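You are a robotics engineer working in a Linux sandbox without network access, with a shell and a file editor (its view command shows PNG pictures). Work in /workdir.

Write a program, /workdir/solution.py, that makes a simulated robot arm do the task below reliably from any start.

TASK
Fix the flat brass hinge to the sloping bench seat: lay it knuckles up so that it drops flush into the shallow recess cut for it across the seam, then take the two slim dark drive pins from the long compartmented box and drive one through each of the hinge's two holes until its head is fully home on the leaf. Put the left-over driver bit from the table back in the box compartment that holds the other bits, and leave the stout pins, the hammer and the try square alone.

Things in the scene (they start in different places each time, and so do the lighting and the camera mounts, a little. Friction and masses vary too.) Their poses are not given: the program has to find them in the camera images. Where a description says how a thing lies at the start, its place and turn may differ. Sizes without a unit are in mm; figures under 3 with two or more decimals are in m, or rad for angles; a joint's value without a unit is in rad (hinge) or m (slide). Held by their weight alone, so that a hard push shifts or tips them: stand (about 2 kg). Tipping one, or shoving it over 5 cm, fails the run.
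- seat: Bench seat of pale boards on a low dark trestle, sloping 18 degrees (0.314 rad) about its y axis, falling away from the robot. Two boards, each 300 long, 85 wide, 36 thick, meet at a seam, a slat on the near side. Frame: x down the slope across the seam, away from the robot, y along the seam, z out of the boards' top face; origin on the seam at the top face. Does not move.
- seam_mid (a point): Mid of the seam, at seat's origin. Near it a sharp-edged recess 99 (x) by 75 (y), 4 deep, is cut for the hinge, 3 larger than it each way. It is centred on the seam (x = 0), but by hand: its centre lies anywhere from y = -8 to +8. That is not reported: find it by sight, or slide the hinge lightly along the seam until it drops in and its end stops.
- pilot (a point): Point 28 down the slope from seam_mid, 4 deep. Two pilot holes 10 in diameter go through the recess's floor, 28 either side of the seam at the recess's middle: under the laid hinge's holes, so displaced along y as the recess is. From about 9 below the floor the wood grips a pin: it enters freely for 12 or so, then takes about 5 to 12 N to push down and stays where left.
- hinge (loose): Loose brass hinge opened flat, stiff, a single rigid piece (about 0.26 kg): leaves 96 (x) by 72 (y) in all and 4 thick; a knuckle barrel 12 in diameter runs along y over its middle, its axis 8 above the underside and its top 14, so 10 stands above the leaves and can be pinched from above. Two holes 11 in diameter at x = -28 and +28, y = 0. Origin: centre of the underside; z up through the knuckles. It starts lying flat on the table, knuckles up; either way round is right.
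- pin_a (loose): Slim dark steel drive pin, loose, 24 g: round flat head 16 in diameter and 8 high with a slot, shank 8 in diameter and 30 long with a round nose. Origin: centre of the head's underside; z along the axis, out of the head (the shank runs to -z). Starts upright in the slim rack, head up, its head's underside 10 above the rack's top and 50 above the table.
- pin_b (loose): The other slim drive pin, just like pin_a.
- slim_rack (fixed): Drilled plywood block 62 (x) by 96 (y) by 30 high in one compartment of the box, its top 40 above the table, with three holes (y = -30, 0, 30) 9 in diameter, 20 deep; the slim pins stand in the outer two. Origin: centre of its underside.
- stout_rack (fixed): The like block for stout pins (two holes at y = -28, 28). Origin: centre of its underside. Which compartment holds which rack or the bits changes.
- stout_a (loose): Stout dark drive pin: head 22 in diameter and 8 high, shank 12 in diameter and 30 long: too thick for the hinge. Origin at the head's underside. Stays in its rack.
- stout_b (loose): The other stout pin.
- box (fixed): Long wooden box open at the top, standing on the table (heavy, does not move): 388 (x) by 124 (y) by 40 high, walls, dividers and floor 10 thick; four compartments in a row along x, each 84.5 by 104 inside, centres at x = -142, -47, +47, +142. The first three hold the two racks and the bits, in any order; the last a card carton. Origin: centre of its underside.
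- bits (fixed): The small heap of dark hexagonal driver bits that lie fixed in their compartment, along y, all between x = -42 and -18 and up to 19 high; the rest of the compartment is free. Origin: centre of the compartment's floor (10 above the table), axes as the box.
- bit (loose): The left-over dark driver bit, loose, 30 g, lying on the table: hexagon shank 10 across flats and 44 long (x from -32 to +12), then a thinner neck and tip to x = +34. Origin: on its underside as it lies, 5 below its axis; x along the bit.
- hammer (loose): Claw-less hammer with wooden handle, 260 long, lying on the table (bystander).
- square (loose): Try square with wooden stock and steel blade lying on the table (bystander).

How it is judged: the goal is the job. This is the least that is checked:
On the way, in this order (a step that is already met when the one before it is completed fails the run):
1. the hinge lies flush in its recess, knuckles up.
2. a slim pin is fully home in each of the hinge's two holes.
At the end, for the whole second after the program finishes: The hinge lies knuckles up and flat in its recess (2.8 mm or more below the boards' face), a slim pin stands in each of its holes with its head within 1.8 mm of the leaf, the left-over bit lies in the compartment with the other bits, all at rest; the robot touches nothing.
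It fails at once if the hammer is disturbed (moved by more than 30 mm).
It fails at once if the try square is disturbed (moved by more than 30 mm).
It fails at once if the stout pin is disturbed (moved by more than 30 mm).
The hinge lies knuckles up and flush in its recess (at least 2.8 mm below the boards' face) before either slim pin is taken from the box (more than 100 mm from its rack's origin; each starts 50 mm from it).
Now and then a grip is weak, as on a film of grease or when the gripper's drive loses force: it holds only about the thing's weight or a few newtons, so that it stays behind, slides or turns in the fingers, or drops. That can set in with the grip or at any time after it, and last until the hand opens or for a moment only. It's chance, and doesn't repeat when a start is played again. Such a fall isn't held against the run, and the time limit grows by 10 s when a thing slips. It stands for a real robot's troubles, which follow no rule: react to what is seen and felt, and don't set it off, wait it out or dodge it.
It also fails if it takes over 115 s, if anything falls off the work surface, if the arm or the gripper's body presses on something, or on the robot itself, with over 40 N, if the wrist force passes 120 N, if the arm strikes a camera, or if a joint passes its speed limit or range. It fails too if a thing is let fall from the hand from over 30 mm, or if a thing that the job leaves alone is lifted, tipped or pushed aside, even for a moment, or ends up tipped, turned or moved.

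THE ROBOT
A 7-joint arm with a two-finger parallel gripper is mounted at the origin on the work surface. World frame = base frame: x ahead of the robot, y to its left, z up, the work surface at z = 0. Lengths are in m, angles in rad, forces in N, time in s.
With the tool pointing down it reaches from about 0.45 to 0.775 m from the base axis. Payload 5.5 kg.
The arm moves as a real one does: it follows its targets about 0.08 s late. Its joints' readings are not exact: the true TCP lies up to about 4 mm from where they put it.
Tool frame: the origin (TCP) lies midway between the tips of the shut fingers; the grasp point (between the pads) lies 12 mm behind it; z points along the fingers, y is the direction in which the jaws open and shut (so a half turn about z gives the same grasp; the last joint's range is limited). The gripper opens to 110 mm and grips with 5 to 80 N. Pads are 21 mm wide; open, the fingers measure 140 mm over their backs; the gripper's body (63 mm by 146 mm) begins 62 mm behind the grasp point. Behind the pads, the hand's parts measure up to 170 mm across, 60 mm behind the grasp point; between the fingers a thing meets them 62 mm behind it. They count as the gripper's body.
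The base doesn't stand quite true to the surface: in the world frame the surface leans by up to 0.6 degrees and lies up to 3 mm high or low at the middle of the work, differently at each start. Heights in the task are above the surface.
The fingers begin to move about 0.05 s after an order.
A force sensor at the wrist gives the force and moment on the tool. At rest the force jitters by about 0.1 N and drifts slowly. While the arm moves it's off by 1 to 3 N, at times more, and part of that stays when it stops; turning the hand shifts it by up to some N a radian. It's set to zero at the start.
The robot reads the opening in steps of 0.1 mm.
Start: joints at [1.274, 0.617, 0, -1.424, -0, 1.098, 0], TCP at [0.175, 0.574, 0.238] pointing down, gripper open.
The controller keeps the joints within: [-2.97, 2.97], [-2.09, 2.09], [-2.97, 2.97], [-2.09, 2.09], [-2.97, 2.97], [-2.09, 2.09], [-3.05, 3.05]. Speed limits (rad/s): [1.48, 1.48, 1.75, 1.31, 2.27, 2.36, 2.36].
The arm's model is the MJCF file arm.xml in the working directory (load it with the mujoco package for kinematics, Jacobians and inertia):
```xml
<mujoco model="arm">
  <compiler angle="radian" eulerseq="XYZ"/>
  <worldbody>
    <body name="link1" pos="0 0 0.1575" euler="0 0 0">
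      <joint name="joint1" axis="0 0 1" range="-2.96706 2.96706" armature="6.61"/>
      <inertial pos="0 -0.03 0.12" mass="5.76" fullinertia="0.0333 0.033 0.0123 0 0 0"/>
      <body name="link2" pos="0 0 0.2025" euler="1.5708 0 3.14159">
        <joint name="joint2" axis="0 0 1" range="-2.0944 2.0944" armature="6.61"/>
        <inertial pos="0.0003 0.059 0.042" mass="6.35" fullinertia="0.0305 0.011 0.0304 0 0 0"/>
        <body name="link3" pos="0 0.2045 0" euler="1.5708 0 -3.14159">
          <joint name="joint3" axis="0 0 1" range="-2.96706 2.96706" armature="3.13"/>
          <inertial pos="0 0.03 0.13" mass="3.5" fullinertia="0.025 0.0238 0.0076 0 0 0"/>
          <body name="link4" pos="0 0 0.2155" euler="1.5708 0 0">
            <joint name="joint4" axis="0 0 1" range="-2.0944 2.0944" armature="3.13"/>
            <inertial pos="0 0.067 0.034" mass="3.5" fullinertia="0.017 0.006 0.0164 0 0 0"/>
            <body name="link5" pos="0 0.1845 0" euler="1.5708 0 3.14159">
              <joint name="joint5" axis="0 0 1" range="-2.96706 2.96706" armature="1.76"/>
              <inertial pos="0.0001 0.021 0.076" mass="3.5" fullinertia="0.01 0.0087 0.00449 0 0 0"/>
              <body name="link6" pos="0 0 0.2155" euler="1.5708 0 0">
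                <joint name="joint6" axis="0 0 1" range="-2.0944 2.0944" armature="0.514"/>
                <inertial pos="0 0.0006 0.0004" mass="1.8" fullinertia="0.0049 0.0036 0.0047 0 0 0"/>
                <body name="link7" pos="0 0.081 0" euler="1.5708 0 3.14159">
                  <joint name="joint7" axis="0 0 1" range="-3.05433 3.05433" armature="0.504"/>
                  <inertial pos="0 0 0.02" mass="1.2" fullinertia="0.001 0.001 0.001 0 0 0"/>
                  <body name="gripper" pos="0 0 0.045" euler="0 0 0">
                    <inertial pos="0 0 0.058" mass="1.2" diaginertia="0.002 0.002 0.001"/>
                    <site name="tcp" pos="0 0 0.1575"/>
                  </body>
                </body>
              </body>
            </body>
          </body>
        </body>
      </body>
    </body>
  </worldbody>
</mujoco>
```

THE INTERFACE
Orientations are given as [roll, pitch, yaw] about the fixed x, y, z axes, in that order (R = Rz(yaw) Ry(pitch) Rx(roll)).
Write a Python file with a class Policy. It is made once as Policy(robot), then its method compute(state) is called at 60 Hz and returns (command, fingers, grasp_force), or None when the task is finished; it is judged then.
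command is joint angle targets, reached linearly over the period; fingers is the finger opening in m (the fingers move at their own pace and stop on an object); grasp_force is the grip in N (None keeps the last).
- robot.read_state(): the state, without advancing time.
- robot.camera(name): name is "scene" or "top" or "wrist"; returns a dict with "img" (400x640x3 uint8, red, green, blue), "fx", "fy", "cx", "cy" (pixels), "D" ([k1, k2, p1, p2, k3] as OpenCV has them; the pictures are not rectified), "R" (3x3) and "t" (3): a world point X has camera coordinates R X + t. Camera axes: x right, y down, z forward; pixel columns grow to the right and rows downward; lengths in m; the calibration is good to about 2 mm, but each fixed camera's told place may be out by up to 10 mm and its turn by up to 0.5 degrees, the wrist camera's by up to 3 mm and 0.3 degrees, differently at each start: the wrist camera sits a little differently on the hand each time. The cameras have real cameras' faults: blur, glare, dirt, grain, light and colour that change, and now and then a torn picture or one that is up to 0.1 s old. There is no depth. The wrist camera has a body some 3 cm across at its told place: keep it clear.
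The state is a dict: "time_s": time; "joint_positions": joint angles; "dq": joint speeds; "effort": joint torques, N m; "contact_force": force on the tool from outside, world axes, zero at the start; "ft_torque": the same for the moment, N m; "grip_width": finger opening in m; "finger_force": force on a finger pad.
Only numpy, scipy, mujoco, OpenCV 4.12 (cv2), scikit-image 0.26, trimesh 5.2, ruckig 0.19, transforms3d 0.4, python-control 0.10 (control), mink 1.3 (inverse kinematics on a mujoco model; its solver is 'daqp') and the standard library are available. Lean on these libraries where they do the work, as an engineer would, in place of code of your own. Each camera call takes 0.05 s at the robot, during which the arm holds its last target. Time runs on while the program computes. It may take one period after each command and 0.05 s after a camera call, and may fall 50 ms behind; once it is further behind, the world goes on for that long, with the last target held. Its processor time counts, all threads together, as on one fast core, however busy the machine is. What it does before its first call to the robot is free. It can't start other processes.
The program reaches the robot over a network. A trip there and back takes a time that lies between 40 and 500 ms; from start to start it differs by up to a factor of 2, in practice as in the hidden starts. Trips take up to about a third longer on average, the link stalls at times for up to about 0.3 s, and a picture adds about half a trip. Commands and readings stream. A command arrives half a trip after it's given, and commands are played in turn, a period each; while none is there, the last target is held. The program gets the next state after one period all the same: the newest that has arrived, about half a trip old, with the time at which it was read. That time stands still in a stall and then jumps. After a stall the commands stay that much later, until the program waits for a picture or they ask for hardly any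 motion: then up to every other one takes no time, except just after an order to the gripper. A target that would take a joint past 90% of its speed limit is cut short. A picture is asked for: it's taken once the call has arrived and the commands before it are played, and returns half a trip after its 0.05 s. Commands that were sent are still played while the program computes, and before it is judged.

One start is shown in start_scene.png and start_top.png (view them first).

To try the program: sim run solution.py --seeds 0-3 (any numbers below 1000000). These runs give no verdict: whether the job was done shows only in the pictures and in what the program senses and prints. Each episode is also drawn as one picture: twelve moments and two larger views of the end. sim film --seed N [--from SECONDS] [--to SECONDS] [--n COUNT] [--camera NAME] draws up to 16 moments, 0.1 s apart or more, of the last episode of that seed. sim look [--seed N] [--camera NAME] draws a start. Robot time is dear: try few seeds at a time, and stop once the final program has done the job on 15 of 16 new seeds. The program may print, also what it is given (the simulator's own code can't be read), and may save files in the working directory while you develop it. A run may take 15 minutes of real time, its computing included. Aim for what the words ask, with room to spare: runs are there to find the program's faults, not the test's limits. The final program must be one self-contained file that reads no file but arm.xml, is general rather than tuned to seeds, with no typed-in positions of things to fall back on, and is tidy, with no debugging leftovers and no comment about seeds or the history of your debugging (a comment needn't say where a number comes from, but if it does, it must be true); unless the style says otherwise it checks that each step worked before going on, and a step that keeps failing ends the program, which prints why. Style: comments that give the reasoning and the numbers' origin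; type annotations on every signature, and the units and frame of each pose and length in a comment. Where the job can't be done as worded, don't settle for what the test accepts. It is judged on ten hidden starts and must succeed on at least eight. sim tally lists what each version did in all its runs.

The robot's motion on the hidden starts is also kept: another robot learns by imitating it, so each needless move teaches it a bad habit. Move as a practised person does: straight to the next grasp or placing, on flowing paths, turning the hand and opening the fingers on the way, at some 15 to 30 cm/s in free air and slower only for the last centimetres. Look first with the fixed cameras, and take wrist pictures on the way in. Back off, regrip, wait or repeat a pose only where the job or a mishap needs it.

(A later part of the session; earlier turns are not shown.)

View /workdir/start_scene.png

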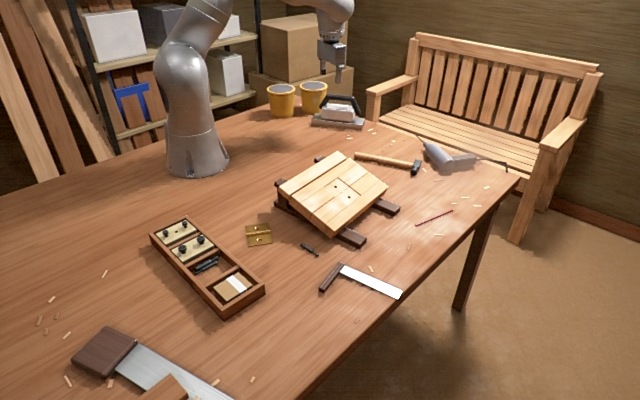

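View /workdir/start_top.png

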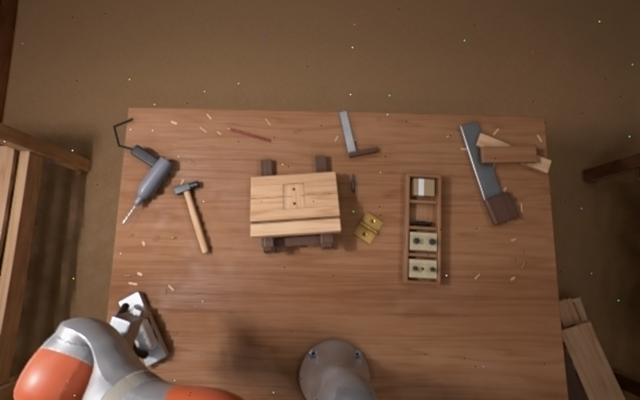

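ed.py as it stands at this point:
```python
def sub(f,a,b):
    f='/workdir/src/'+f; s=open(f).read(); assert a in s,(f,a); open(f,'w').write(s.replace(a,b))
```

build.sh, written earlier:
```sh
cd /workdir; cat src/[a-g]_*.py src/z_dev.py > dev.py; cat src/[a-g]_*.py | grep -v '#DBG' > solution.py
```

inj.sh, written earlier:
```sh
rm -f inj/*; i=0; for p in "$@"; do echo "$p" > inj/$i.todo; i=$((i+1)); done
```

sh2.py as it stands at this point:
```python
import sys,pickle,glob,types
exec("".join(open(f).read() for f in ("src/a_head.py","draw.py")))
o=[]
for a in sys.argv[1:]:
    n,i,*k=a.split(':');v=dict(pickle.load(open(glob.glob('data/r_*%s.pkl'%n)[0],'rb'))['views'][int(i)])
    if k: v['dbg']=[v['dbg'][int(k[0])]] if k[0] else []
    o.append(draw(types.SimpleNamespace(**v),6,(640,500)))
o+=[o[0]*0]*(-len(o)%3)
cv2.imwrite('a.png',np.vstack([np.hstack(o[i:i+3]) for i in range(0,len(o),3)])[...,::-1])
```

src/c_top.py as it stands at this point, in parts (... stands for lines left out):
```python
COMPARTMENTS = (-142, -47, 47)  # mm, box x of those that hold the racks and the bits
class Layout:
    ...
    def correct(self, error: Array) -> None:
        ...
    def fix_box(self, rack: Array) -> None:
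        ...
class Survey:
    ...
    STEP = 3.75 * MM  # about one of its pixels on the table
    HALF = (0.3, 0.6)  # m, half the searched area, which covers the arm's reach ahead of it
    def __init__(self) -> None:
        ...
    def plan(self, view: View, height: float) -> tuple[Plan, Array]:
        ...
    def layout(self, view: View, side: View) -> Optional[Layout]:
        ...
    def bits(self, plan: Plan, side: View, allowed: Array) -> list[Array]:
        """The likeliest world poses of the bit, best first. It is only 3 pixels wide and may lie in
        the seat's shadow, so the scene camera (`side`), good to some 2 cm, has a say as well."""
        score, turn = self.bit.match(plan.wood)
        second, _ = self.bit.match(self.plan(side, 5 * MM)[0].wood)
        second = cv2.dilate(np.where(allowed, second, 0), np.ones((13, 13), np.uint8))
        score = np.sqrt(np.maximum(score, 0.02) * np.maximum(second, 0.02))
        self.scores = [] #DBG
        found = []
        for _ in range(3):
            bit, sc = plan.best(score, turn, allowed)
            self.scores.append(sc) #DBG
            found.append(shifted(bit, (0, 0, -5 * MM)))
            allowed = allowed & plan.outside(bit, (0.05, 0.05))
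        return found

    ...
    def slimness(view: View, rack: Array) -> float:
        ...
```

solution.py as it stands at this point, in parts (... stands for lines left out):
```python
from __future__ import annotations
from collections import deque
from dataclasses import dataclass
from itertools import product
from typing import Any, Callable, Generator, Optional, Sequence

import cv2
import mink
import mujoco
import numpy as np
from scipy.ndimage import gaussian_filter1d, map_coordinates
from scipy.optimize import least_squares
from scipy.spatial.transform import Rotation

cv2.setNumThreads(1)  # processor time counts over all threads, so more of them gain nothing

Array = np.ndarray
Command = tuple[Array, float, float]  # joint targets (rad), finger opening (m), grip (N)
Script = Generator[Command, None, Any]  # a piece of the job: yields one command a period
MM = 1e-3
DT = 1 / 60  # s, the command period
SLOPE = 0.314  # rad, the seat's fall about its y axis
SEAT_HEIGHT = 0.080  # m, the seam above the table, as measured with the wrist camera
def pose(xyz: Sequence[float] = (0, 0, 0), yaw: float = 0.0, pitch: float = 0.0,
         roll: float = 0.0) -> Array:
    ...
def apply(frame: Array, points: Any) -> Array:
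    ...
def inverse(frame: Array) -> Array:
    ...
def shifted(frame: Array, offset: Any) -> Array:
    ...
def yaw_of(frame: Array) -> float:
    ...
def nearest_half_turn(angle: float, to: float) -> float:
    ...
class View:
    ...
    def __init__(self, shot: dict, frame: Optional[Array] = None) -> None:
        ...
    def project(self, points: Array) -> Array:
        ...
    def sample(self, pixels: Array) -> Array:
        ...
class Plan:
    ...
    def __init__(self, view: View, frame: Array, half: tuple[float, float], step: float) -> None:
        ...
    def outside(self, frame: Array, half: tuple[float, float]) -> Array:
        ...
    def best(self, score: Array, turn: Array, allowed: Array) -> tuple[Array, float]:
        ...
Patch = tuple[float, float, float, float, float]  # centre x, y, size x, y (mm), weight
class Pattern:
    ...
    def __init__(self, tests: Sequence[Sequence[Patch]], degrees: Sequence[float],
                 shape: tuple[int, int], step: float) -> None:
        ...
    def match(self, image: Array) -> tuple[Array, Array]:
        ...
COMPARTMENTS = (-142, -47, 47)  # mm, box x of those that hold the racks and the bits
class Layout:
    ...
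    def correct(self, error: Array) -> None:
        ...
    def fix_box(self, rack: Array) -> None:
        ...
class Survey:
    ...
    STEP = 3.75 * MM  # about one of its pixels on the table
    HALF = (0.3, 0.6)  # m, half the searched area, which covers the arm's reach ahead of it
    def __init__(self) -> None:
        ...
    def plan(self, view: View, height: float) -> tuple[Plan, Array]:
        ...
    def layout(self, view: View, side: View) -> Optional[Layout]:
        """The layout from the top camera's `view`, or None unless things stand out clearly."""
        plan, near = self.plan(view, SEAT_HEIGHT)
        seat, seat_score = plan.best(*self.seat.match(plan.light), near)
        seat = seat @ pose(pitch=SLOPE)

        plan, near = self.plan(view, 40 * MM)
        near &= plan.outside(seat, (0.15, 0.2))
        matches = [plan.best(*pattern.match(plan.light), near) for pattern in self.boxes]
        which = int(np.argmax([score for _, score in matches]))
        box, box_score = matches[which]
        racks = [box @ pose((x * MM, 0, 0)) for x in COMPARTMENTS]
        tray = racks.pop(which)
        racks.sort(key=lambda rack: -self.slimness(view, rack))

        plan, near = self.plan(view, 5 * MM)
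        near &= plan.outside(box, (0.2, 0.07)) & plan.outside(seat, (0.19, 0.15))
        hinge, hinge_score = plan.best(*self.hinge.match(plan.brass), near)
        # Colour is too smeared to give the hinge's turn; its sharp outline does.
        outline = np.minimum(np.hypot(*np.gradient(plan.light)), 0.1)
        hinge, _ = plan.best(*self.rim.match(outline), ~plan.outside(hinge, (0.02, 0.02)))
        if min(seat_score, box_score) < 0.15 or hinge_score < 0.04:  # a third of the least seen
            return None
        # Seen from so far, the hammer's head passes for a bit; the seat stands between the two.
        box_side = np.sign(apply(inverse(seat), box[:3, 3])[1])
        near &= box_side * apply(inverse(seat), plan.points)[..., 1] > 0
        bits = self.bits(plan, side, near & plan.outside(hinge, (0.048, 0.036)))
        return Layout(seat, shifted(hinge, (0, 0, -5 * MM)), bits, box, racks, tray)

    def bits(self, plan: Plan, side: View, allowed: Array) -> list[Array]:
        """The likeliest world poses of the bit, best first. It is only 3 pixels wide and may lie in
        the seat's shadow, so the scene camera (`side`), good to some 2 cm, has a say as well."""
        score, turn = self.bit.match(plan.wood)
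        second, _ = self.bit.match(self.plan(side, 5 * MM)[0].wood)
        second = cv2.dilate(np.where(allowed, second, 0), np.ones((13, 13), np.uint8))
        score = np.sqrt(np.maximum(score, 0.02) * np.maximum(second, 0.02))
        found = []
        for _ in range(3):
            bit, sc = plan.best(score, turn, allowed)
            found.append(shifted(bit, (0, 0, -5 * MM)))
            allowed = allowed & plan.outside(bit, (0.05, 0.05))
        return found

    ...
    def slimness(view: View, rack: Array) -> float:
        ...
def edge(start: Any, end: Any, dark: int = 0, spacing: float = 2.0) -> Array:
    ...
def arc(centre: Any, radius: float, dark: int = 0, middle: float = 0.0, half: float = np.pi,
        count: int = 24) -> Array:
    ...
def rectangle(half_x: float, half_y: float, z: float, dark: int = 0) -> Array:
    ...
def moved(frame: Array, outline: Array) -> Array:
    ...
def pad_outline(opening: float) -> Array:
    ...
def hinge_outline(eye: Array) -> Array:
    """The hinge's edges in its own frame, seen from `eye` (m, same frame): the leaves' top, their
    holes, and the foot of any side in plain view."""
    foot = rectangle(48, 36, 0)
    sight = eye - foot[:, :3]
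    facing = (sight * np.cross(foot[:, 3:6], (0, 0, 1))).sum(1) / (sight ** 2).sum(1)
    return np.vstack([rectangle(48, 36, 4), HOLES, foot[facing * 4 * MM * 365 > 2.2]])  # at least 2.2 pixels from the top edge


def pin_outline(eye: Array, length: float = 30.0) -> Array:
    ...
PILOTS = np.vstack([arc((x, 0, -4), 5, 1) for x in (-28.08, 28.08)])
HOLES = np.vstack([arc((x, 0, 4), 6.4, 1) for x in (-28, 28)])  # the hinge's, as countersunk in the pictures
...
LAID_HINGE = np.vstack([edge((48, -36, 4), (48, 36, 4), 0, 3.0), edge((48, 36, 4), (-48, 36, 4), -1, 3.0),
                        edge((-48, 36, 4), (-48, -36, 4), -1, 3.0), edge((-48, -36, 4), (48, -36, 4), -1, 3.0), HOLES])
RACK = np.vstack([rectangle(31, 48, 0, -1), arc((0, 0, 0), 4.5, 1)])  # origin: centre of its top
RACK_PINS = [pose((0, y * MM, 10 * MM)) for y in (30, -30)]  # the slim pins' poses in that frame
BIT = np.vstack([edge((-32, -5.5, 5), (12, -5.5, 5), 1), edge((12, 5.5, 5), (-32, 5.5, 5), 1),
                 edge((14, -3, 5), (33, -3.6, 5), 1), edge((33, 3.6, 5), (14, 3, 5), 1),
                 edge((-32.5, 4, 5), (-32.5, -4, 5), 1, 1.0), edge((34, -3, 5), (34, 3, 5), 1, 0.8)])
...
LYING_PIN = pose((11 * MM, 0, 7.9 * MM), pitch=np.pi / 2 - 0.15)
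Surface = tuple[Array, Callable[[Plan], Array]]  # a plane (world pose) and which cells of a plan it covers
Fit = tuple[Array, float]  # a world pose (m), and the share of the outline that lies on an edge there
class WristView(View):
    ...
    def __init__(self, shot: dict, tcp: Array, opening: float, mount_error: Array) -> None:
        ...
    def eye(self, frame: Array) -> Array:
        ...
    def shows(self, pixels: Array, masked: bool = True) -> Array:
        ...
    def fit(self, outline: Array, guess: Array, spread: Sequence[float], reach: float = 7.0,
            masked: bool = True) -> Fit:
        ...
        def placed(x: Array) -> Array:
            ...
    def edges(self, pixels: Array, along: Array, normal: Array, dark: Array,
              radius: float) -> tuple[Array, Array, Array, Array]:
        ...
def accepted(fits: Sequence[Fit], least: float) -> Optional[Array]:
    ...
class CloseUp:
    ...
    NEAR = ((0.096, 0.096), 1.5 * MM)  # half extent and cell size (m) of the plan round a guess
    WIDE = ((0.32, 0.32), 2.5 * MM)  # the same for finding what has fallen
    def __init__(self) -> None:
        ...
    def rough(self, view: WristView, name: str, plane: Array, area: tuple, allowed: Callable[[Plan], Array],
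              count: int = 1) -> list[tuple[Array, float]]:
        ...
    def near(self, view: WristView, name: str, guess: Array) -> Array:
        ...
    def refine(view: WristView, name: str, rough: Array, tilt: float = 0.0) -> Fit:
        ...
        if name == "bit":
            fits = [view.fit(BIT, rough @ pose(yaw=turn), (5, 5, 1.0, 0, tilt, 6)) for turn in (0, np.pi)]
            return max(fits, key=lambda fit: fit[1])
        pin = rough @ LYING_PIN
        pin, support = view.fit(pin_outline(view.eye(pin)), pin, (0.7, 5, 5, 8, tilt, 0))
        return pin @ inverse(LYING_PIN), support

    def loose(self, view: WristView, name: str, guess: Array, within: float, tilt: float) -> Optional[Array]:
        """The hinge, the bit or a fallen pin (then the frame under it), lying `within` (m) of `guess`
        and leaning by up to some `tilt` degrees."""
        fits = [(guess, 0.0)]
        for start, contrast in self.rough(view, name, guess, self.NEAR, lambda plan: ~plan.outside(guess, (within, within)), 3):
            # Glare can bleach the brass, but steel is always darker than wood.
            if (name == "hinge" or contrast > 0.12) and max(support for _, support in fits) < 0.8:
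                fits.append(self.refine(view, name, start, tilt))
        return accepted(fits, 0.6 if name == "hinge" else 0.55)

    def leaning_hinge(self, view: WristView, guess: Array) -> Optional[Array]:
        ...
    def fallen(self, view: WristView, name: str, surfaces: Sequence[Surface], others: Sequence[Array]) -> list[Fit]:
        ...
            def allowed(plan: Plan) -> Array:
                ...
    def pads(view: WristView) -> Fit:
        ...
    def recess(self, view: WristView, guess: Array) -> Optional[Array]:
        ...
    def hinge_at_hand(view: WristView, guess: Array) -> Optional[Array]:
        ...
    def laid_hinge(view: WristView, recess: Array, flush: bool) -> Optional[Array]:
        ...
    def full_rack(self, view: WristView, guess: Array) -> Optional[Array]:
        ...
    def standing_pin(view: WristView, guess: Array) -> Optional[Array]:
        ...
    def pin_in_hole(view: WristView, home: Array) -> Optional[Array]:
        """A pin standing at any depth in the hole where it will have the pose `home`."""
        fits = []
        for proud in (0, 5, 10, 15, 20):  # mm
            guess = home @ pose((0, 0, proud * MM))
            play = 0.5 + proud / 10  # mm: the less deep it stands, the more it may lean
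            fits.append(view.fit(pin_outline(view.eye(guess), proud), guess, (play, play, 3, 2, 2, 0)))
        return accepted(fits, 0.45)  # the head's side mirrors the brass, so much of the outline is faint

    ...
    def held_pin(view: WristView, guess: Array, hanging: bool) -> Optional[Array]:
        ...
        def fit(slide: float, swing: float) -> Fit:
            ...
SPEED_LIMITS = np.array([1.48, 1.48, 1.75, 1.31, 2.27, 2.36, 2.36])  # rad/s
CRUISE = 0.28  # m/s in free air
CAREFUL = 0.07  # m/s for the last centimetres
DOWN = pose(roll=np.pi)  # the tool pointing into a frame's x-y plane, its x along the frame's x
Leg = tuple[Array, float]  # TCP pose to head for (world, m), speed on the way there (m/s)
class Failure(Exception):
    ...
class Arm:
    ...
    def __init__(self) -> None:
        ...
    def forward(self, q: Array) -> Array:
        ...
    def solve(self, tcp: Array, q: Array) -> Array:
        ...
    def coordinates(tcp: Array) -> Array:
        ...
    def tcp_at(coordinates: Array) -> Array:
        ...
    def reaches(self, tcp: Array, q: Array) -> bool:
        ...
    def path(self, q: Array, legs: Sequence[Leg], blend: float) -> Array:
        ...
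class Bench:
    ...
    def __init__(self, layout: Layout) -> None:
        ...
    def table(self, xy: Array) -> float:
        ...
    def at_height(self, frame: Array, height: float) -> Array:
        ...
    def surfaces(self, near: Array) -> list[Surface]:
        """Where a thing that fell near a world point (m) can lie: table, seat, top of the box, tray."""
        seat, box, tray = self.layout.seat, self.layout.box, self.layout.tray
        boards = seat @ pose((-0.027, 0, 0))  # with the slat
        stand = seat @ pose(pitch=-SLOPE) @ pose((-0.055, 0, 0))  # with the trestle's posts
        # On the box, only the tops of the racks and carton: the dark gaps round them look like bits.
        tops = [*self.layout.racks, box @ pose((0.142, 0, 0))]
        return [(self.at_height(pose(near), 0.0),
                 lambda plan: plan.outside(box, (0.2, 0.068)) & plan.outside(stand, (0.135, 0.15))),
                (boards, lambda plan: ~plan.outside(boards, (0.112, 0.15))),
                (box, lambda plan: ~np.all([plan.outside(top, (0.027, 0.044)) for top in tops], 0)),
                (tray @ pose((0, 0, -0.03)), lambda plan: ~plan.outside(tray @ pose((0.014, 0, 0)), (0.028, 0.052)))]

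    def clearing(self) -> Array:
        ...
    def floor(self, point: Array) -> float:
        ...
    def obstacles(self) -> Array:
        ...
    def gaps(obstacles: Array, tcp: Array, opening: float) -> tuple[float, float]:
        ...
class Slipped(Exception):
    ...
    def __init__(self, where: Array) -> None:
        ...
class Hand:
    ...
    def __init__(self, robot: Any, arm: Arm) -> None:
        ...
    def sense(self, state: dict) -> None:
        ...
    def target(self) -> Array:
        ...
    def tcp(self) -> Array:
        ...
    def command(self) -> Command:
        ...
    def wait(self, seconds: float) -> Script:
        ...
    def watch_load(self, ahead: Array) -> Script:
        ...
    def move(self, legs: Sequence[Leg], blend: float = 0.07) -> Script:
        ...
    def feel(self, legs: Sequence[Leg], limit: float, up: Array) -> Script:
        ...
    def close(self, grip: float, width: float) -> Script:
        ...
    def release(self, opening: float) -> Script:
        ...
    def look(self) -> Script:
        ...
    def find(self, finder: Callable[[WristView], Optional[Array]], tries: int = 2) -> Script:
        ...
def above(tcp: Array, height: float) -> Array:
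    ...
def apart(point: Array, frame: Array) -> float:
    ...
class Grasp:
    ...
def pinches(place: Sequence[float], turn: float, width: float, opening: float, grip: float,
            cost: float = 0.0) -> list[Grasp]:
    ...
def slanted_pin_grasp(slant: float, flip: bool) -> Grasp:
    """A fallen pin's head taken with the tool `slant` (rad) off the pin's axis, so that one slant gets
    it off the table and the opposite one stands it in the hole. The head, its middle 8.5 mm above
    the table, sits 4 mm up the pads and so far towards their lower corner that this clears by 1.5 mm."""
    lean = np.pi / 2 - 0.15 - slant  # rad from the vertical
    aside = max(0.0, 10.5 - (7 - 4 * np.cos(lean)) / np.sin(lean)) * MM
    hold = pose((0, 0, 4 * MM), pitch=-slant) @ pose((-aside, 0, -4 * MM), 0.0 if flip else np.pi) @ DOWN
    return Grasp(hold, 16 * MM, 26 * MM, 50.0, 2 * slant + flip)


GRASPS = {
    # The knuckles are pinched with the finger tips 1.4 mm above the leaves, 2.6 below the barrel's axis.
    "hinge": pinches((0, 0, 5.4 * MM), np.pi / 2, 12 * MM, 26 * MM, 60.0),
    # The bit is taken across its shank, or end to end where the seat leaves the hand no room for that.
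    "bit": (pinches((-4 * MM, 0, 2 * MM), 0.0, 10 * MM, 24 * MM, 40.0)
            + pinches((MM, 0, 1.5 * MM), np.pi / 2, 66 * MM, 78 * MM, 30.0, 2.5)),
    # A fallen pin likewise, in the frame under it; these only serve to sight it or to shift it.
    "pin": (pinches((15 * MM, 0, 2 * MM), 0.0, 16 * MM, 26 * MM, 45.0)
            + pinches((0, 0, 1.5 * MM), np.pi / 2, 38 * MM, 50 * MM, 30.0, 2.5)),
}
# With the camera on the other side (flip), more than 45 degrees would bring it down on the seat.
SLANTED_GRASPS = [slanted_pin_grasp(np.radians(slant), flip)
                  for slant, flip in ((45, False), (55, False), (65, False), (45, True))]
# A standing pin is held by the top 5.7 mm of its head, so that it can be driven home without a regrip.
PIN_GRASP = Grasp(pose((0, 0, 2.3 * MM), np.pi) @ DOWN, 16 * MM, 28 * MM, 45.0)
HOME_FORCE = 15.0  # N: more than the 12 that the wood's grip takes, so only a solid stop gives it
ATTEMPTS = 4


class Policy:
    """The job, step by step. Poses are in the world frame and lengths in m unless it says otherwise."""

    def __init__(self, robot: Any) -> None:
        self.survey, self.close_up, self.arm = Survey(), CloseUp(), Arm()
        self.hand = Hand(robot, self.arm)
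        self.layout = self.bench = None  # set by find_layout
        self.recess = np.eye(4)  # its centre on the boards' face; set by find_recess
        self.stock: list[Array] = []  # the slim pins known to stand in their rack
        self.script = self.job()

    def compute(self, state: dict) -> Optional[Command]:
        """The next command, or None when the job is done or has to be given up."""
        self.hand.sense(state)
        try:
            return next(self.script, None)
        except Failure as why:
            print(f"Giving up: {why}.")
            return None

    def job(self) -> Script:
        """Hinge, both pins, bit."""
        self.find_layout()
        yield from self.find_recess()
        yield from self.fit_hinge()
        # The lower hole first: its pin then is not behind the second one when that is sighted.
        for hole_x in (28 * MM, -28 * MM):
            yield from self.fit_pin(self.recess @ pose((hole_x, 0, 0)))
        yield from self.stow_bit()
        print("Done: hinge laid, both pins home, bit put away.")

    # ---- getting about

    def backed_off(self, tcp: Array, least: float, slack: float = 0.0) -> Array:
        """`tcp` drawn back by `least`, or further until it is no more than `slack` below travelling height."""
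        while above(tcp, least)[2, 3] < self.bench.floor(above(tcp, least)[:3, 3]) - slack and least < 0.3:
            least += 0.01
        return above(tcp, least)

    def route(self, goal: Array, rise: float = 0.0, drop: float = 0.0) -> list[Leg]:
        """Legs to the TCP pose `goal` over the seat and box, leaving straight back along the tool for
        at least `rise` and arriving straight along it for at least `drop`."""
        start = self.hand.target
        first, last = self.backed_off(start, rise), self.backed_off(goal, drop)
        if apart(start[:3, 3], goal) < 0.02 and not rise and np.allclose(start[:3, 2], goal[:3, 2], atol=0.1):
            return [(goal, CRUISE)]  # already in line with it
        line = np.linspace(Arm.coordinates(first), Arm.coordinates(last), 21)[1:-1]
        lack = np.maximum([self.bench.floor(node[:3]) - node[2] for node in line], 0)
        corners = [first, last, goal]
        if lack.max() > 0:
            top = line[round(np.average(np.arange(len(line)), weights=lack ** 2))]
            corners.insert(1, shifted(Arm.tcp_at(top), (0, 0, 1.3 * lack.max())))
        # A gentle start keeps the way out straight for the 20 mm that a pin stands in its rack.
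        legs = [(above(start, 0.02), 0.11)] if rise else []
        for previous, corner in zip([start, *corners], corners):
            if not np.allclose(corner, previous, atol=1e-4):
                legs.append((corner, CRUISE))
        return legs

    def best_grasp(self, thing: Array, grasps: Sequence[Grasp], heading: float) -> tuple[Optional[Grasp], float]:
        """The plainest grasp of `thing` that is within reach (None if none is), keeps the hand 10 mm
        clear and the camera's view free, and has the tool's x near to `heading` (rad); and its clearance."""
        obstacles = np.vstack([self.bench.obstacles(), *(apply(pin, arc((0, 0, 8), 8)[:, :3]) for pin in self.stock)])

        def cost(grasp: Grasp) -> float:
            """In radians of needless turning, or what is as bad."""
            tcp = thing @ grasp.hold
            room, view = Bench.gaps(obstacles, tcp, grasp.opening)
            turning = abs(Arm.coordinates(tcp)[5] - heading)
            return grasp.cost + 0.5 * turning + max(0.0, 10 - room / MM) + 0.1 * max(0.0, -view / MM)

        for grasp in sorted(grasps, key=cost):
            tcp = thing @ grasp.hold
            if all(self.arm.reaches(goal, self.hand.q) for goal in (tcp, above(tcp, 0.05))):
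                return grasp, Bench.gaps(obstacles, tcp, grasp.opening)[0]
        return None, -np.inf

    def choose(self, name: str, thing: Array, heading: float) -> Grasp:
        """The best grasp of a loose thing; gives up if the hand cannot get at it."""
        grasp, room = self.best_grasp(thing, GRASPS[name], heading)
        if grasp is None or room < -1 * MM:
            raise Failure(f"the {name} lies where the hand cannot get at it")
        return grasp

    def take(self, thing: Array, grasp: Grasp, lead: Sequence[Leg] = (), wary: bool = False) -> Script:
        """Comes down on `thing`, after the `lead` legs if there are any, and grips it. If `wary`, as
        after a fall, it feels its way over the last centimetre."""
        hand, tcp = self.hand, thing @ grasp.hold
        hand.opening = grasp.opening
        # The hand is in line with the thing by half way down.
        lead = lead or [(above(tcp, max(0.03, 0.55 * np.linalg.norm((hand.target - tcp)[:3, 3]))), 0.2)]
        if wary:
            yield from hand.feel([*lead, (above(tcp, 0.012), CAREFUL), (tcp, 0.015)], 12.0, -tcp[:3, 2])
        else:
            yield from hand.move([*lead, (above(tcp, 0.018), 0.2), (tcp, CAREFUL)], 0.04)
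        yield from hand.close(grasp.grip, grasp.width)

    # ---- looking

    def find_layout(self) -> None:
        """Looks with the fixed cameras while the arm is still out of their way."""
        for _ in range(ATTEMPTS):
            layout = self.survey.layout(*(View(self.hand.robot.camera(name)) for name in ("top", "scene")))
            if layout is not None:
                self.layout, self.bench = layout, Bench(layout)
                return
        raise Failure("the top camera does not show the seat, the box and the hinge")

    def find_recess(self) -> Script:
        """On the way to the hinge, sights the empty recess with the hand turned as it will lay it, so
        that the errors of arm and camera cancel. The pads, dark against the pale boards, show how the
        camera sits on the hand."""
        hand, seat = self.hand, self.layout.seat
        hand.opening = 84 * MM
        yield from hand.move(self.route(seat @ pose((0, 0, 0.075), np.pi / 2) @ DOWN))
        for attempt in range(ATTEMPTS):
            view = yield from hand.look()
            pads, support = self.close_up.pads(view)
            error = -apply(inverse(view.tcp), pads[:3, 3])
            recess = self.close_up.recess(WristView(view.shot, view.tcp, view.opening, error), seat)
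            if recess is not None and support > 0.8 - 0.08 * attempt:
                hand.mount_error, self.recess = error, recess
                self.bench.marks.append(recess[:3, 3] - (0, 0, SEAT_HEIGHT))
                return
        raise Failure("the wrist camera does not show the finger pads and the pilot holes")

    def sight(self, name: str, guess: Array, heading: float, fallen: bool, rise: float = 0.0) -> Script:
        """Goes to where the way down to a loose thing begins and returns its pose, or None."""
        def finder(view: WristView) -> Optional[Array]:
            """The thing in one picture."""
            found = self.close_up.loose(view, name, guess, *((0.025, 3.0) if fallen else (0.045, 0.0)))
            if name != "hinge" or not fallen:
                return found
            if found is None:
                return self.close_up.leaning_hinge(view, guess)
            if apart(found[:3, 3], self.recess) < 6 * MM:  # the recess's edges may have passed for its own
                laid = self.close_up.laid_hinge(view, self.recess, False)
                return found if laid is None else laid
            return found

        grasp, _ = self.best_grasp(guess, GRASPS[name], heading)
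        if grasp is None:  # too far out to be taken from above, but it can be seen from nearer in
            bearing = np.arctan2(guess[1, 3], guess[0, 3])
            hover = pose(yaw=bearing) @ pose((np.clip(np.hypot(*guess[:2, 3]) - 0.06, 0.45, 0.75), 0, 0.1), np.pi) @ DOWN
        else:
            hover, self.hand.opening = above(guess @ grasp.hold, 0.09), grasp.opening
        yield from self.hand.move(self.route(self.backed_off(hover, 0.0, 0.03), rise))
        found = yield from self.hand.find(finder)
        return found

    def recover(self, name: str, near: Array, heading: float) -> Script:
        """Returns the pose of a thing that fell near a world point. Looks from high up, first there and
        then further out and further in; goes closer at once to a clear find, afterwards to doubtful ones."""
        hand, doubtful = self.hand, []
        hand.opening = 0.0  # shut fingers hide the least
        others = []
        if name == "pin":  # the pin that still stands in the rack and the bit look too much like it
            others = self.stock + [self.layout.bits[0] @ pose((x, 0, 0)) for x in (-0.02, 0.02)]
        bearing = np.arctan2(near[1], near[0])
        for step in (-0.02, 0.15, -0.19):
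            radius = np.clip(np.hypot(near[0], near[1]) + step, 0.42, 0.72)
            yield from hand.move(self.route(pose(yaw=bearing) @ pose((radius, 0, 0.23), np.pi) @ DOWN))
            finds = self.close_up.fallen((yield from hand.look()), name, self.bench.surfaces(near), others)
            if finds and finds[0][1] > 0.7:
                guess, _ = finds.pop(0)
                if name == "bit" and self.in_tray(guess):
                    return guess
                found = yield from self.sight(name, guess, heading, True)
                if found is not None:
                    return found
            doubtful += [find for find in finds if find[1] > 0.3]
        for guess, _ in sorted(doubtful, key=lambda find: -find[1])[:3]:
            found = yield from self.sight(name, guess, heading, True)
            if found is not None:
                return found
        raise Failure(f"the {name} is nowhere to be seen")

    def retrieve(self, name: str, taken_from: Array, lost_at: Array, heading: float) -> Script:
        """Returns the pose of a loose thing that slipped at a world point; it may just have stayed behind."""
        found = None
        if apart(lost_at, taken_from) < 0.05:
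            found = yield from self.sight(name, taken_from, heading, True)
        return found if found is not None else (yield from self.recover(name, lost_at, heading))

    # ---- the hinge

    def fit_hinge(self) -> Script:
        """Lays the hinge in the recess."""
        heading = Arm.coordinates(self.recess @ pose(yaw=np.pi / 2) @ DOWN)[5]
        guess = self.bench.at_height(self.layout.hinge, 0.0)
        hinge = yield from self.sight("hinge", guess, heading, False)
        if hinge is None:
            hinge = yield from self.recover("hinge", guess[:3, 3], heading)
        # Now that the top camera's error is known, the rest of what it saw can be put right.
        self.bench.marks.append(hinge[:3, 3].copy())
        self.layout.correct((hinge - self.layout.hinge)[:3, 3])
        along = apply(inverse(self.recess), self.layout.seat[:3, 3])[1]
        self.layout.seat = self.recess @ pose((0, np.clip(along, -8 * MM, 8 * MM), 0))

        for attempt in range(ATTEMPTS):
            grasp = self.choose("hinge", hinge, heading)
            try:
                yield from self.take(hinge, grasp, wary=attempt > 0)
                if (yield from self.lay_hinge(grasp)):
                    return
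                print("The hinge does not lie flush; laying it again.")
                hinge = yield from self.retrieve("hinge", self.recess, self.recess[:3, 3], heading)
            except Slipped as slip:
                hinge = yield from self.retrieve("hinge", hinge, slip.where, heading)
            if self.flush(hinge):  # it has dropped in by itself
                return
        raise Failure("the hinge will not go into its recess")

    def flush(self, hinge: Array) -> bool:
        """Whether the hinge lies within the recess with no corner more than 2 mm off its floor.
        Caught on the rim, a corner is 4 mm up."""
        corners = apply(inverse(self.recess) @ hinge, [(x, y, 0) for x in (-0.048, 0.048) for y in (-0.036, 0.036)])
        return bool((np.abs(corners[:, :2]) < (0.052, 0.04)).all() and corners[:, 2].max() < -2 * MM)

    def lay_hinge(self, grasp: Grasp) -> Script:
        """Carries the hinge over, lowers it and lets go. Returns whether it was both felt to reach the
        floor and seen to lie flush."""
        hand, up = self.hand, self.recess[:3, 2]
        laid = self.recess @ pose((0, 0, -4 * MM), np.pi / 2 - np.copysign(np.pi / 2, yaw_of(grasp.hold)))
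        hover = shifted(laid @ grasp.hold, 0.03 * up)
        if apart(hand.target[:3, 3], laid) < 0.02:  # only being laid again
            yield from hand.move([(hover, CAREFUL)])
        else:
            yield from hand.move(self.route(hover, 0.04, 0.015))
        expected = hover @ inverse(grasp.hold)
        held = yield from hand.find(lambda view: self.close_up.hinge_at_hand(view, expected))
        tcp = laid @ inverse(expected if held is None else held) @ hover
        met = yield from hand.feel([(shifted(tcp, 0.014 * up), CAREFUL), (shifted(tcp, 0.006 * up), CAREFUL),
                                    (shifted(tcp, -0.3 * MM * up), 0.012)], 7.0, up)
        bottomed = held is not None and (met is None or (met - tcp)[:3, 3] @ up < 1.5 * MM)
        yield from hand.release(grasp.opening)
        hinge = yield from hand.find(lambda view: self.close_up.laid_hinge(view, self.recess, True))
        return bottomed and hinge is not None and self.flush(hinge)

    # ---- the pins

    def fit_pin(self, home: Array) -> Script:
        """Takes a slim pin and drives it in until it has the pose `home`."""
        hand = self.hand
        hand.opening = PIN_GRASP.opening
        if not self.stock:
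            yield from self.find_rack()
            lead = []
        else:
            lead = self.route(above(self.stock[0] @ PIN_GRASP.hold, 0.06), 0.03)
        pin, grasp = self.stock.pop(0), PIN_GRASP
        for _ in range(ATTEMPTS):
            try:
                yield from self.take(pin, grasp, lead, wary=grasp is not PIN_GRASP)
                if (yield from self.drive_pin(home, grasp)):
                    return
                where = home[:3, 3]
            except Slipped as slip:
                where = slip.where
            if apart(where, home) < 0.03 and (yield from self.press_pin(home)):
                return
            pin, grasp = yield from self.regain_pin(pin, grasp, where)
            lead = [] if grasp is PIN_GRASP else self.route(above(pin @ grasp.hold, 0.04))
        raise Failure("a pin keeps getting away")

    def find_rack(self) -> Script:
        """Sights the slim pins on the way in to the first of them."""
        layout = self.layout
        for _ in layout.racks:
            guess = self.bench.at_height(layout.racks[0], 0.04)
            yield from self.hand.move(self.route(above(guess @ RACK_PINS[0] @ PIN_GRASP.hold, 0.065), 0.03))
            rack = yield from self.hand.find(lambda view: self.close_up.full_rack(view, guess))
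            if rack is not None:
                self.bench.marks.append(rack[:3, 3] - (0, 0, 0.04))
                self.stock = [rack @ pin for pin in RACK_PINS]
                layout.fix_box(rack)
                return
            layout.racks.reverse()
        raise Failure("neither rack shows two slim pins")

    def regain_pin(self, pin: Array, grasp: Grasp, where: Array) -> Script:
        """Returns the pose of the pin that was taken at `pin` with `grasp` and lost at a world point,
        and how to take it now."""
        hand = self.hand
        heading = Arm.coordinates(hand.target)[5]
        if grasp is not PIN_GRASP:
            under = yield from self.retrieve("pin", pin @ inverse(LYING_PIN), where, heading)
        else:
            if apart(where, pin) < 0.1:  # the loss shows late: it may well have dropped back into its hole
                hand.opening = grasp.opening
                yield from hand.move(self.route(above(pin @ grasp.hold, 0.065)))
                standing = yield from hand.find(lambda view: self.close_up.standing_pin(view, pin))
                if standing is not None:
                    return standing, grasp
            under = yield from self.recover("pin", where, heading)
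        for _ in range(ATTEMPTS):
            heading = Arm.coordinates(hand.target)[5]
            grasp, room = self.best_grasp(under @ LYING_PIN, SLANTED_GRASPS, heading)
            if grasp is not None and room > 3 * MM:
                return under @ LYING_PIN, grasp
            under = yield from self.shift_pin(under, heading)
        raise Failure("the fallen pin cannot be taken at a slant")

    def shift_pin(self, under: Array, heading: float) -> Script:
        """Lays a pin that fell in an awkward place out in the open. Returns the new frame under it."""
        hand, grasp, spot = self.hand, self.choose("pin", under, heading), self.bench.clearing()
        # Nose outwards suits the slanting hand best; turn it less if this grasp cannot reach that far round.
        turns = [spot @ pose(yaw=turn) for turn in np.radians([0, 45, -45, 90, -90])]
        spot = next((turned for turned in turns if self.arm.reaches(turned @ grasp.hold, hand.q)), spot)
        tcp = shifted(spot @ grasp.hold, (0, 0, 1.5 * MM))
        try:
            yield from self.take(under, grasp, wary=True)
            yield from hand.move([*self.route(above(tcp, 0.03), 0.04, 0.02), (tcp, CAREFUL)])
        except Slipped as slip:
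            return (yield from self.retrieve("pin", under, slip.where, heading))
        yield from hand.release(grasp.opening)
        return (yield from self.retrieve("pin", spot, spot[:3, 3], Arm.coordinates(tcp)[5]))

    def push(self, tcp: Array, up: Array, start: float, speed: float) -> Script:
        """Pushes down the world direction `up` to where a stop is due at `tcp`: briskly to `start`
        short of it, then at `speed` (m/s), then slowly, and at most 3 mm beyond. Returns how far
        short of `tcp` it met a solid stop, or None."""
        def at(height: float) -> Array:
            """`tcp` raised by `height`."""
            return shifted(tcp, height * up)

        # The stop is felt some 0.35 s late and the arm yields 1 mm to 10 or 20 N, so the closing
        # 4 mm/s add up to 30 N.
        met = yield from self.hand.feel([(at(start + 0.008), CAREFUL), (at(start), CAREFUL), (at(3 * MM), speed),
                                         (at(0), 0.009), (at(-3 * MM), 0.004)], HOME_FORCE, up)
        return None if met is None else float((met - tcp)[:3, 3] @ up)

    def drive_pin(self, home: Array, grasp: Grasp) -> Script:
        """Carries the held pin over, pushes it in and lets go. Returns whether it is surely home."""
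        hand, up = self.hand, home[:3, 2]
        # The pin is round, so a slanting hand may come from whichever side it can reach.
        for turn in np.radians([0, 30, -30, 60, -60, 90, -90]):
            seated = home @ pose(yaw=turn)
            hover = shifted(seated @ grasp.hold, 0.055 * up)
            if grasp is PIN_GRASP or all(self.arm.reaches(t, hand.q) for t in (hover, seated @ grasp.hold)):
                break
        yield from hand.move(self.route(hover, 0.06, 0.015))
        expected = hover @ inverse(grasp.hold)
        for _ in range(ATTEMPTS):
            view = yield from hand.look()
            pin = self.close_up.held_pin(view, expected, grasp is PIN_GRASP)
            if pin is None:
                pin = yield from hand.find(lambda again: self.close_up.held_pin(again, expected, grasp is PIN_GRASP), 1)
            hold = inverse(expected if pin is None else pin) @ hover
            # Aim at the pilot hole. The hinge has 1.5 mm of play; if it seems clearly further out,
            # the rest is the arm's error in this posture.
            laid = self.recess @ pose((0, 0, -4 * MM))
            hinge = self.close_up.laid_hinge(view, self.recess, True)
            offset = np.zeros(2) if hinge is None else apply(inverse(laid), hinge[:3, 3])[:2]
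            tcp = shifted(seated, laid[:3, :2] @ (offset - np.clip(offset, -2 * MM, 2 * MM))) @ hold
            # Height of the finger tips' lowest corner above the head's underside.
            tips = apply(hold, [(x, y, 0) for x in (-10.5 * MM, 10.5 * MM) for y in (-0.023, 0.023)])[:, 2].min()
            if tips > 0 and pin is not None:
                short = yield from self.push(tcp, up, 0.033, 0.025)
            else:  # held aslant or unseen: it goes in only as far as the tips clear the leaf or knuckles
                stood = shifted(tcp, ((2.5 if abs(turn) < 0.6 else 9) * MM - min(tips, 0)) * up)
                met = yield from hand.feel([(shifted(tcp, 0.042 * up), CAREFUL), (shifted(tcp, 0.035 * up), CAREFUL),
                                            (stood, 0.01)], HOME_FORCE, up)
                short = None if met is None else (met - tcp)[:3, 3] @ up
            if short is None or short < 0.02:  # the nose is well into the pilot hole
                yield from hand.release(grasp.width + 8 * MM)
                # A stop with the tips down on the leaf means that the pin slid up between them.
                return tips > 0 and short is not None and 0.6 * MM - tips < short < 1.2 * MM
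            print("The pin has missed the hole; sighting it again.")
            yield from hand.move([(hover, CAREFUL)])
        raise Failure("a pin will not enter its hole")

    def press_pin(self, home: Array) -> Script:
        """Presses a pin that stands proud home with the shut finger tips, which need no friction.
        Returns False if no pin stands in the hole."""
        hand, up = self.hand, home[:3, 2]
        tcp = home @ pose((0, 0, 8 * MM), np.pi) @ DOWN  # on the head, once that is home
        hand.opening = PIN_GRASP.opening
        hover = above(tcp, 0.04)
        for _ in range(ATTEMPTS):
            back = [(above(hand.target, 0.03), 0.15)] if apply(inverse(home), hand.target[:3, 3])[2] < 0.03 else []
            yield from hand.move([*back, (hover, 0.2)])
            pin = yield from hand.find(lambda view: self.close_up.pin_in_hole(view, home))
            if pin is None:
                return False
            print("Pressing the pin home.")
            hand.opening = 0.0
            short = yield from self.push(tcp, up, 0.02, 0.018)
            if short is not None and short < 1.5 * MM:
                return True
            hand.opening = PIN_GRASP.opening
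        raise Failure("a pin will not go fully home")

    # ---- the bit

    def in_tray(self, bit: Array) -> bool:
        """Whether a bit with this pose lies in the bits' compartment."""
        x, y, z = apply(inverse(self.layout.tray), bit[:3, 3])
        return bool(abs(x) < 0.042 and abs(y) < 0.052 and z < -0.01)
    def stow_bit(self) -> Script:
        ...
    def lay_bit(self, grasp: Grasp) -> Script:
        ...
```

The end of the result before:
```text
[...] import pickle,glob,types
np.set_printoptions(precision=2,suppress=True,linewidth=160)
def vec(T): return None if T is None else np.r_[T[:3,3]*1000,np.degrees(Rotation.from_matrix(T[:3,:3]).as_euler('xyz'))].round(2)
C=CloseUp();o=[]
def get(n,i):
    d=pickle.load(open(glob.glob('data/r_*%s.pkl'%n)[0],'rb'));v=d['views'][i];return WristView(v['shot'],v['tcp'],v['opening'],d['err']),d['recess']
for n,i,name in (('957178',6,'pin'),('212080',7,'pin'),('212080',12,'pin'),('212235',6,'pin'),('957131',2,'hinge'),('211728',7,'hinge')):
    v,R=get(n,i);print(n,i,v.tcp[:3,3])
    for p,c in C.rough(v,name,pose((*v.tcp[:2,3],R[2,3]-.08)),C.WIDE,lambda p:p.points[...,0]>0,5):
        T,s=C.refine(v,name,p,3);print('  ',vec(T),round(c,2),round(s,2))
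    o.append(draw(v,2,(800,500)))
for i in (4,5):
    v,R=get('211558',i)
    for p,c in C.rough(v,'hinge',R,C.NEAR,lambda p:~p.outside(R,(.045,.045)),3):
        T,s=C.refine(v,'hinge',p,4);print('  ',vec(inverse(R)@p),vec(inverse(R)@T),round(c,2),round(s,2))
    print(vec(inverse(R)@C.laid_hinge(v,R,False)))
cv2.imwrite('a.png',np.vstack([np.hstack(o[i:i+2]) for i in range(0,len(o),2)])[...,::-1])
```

```bash
cd /workdir && python raw.py 8988116:9,12,14,16; cat raw.py
```

View /workdir/a.png

```text
import sys,pickle,glob,cv2,numpy as np
o=[]
for a in sys.argv[1:]:
    n,ii=a.split(':');V=pickle.load(open(glob.glob('data/r_*%s.pkl'%n)[0],'rb'))['views']
    for i in ii.split(','):
        im=V[int(i)]['shot']['img'].copy();cv2.putText(im,n+':'+i,(5,20),0,.6,(0,255,0),2);o.append(im)
o+=[o[0]*0]*(-len(o)%3)
cv2.imwrite('a.png',np.vstack([np.hstack(o[i:i+3]) for i in range(0,len(o),3)])[...,::-1])
```

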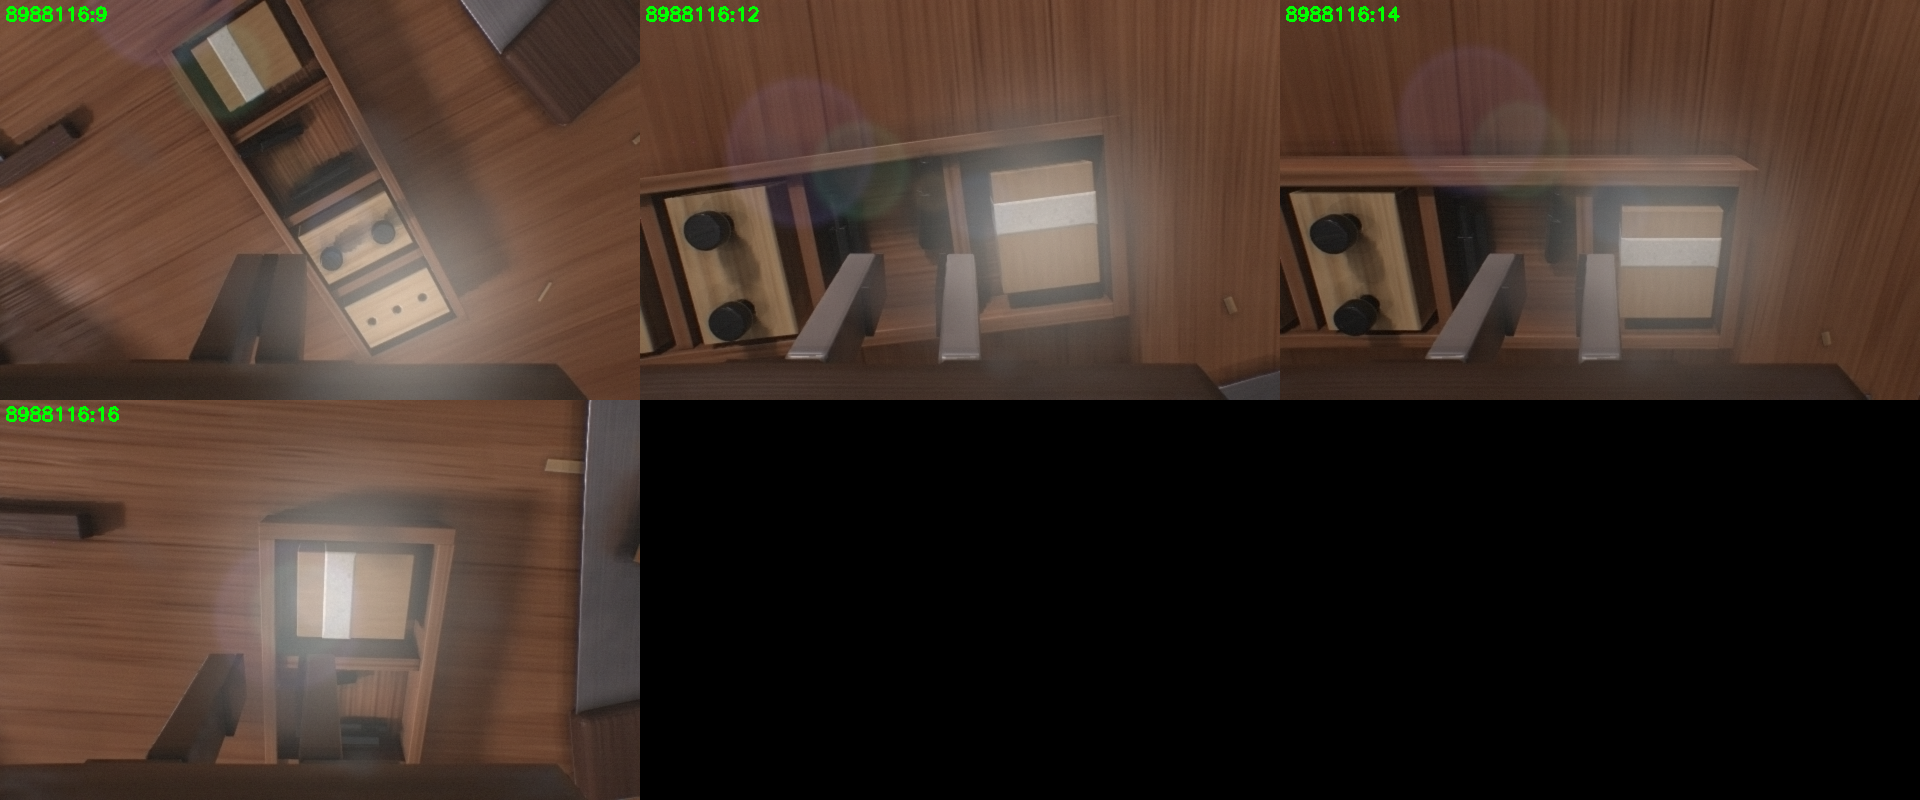

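```bash
cd /workdir && cat > p9.py <<'E'
from ed import sub
import re
s=open('src/a_head.py').read()
doc='''"""Fixes a hinge to a sloping bench seat with two drive pins, and puts a left-over bit away.

The fixed cameras give the layout to a centimetre or two. On the way in to each grasp or placing, one
wrist picture gives the thing's pose to a fraction of a millimetre, by fitting its known outline to the
picture's edges. The last millimetres go by feel. The fingers' opening, the pictures and the wrist force
tell whether a step has worked; what slips is looked for and taken again.

Poses are 4x4 matrices in the world frame, lengths are in m and angles in rad, unless a comment says
otherwise. Sizes come from the task's description, or from the pictures where that gives none.
"""
'''
s=doc+s.replace(', map_coordinates','').replace('from scipy.optimize import least_squares\n','')
open('src/a_head.py','w').write(s)
sub('c_top.py','''        self.scores = [] #DBG
''','')
sub('c_top.py','''            bit, sc = plan.best(score, turn, allowed)
            self.scores.append(sc) #DBG
''','''            bit, _ = plan.best(score, turn, allowed)
''')
sub('c_top.py','# a third of the least seen','# well under what the real things score')
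sub('d_fit.py','''    return np.vstack([rectangle(48, 36, 4), HOLES, foot[facing * 4 * MM * 365 > 2.2]])  # at least 2.2 pixels from the top edge
''','''    plain = facing * 4 * MM * 365 > 2.2  # pixels from the top edge, at a focal length of some 365
    return np.vstack([rectangle(48, 36, 4), HOLES, foot[plain]])
''')
sub('d_fit.py','''guess: Array, within: float, tilt: float) -> Optional[Array]:
        """The hinge, the bit or a fallen pin (then the frame under it), lying `within` (m) of `guess`
        and leaning by up to some `tilt` degrees."""
        fits = [(guess, 0.0)]
        for start, contrast in self.rough(view, name, guess, self.NEAR, lambda plan: ~plan.outside(guess, (within, within)), 3):
''','''guess: Array, fallen: bool) -> Optional[Array]:
        """The hinge, the bit or a fallen pin (then the frame under it) near `guess`."""
        within, tilt = ((0.025, 0.025), 3.0) if fallen else ((0.045, 0.045), 0.0)  # m, degrees
        fits = [(guess, 0.0)]
        for start, contrast in self.rough(view, name, guess, self.NEAR, lambda plan: ~plan.outside(guess, within), 3):
''')
sub('d_fit.py','''        return accepted(fits, 0.6 if name == "hinge" else 0.55)
''','''        # A gap or a shadow can match two thirds of a slender outline, and a search meets many of them.
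        return accepted(fits, 0.75 if fallen and name != "hinge" else 0.58)
''')
sub('d_fit.py','return accepted(fits, 0.45)  # the head','return accepted(fits, 0.4)  # the head')
sub('f_hand.py','''        return [(self.at_height(pose(near), 0.0),
                 lambda plan: plan.outside(box, (0.2, 0.068)) & plan.outside(stand, (0.135, 0.15))),
                (boards, lambda plan: ~plan.outside(boards, (0.112, 0.15))),
''','''        # Nothing is carried over the slat or beyond the seat, where the hammer lies.
        beyond = stand @ pose((0, np.copysign(0.45, -apply(inverse(seat), box[:3, 3])[1]), 0))
        taken = [(box, (0.2, 0.068)), (stand, (0.135, 0.15)), (beyond, (0.6, 0.3))]
        return [(self.at_height(pose(near), 0.0), lambda plan: np.all([plan.outside(*part) for part in taken], 0)),
                (seat, lambda plan: ~plan.outside(seat, (0.07, 0.15))),
''')
sub('f_hand.py','''        boards = seat @ pose((-0.027, 0, 0))  # with the slat
''','')
sub('f_hand.py','# with the trestle\'s posts','# with the slat and the trestle\'s posts')
sub('g_job.py','self.close_up.loose(view, name, guess, *((0.025, 3.0) if fallen else (0.045, 0.0)))','self.close_up.loose(view, name, guess, fallen)')
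sub('g_job.py','''            if finds and finds[0][1] > 0.7:
                guess, _ = finds.pop(0)
                if name == "bit" and self.in_tray(guess):
                    return guess
''','''            if name == "bit" and finds and finds[0][1] > 0.5 and self.in_tray(finds[0][0]):
                return finds[0][0]  # it has fallen where it belongs, and is always faint in there
            if finds and finds[0][1] > 0.7:
                guess, _ = finds.pop(0)
''')
sub('g_job.py','''        self.layout = self.bench = None  # set by find_layout
''','''        self.layout: Layout  # this and the next are set by find_layout
        self.bench: Bench
''')
sub('g_job.py','''                where = home[:3, 3]
            except Slipped as slip:
                where = slip.where
            if apart(where, home) < 0.03 and (yield from self.press_pin(home)):
''','''                where, sure = home[:3, 3], grasp is PIN_GRASP
            except Slipped as slip:
                where, sure = slip.where, False
            if apart(where, home) < 0.03 and (yield from self.press_pin(home, sure)):
''')
sub('g_job.py','np.clip(offset, -2 * MM, 2 * MM)','np.clip(offset, -2.5 * MM, 2.5 * MM)')
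sub('g_job.py','''start: float, speed: float) -> Script:
        """Pushes down the world direction `up` to where a stop is due at `tcp`: briskly to `start`
        short of it, then at `speed` (m/s), then slowly, and at most 3 mm beyond. Returns how far''','''start: float, speed: float, beyond: float) -> Script:
        """Pushes down the world direction `up` to where a stop is due at `tcp`: briskly to `start`
        short of it, then at `speed` (m/s), then slowly, and at most `beyond` past it. Returns how far''')
sub('g_job.py','(at(-3 * MM), 0.004)','(at(-beyond), 0.004)')
sub('g_job.py','self.push(tcp, up, 0.033, 0.025)','self.push(tcp, up, 0.033, 0.025, 3.5 * MM)')
s=open('src/g_job.py').read()
a=s.index('    def press_pin');b=s.index('    # ---- the bit')
s=s[:a]+'''    def press_pin(self, home: Array, sure: bool) -> Script:
        """Presses a pin that stands proud home with the shut finger tips, which need no friction; looks
        first unless `sure` that it has just been let go upright there. Returns False if there is no pin."""
        hand, up = self.hand, home[:3, 2]
        tcp = home @ pose((0, 0, 8 * MM), np.pi) @ DOWN  # on the head, once that is home
        for attempt in range(ATTEMPTS):
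            hand.opening = PIN_GRASP.opening
            back = [(above(hand.target, 0.03), 0.15)] if apply(inverse(home), hand.target[:3, 3])[2] < 0.03 else []
            yield from hand.move([*back, (above(tcp, 0.04), 0.2)])
            if attempt or not sure:
                if (yield from hand.find(lambda view: self.close_up.pin_in_hole(view, home))) is None:
                    return False
            print("Pressing the pin home.")
            hand.opening = 0.0
            short = yield from self.push(tcp, up, 0.02, 0.018, 5 * MM)
            if short is None or short < 1.5 * MM:  # without a head in the way, the tips meet nothing
                return short is not None
        raise Failure("a pin will not go fully home")

'''+s[b:]
open('src/g_job.py','w').write(s)
E
python p9.py && sh build.sh && sh inj.sh && awk 'length>120{print FILENAME": "FNR": "length}' solution.py; python -m pyflakes solution.py 2>&1 | head; python -c "
import pickle,glob
d=pickle.load(open(glob.glob('data/r_*8988909.pkl')[0],'rb'));print(d['views'][0]['shot']['fx'])"; sed -n 1,30p src/probe2.py >/dev/null; grep -n "DBG\|log(" solution.py
```

```text
solution.py: 444: 121
solution.py: 495: 124
solution.py: 496: 129
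solution.py: 1132: 121
365.1777777777778
83:        self.log = np.log(shot["img"].astype(np.float32) + 8)
```

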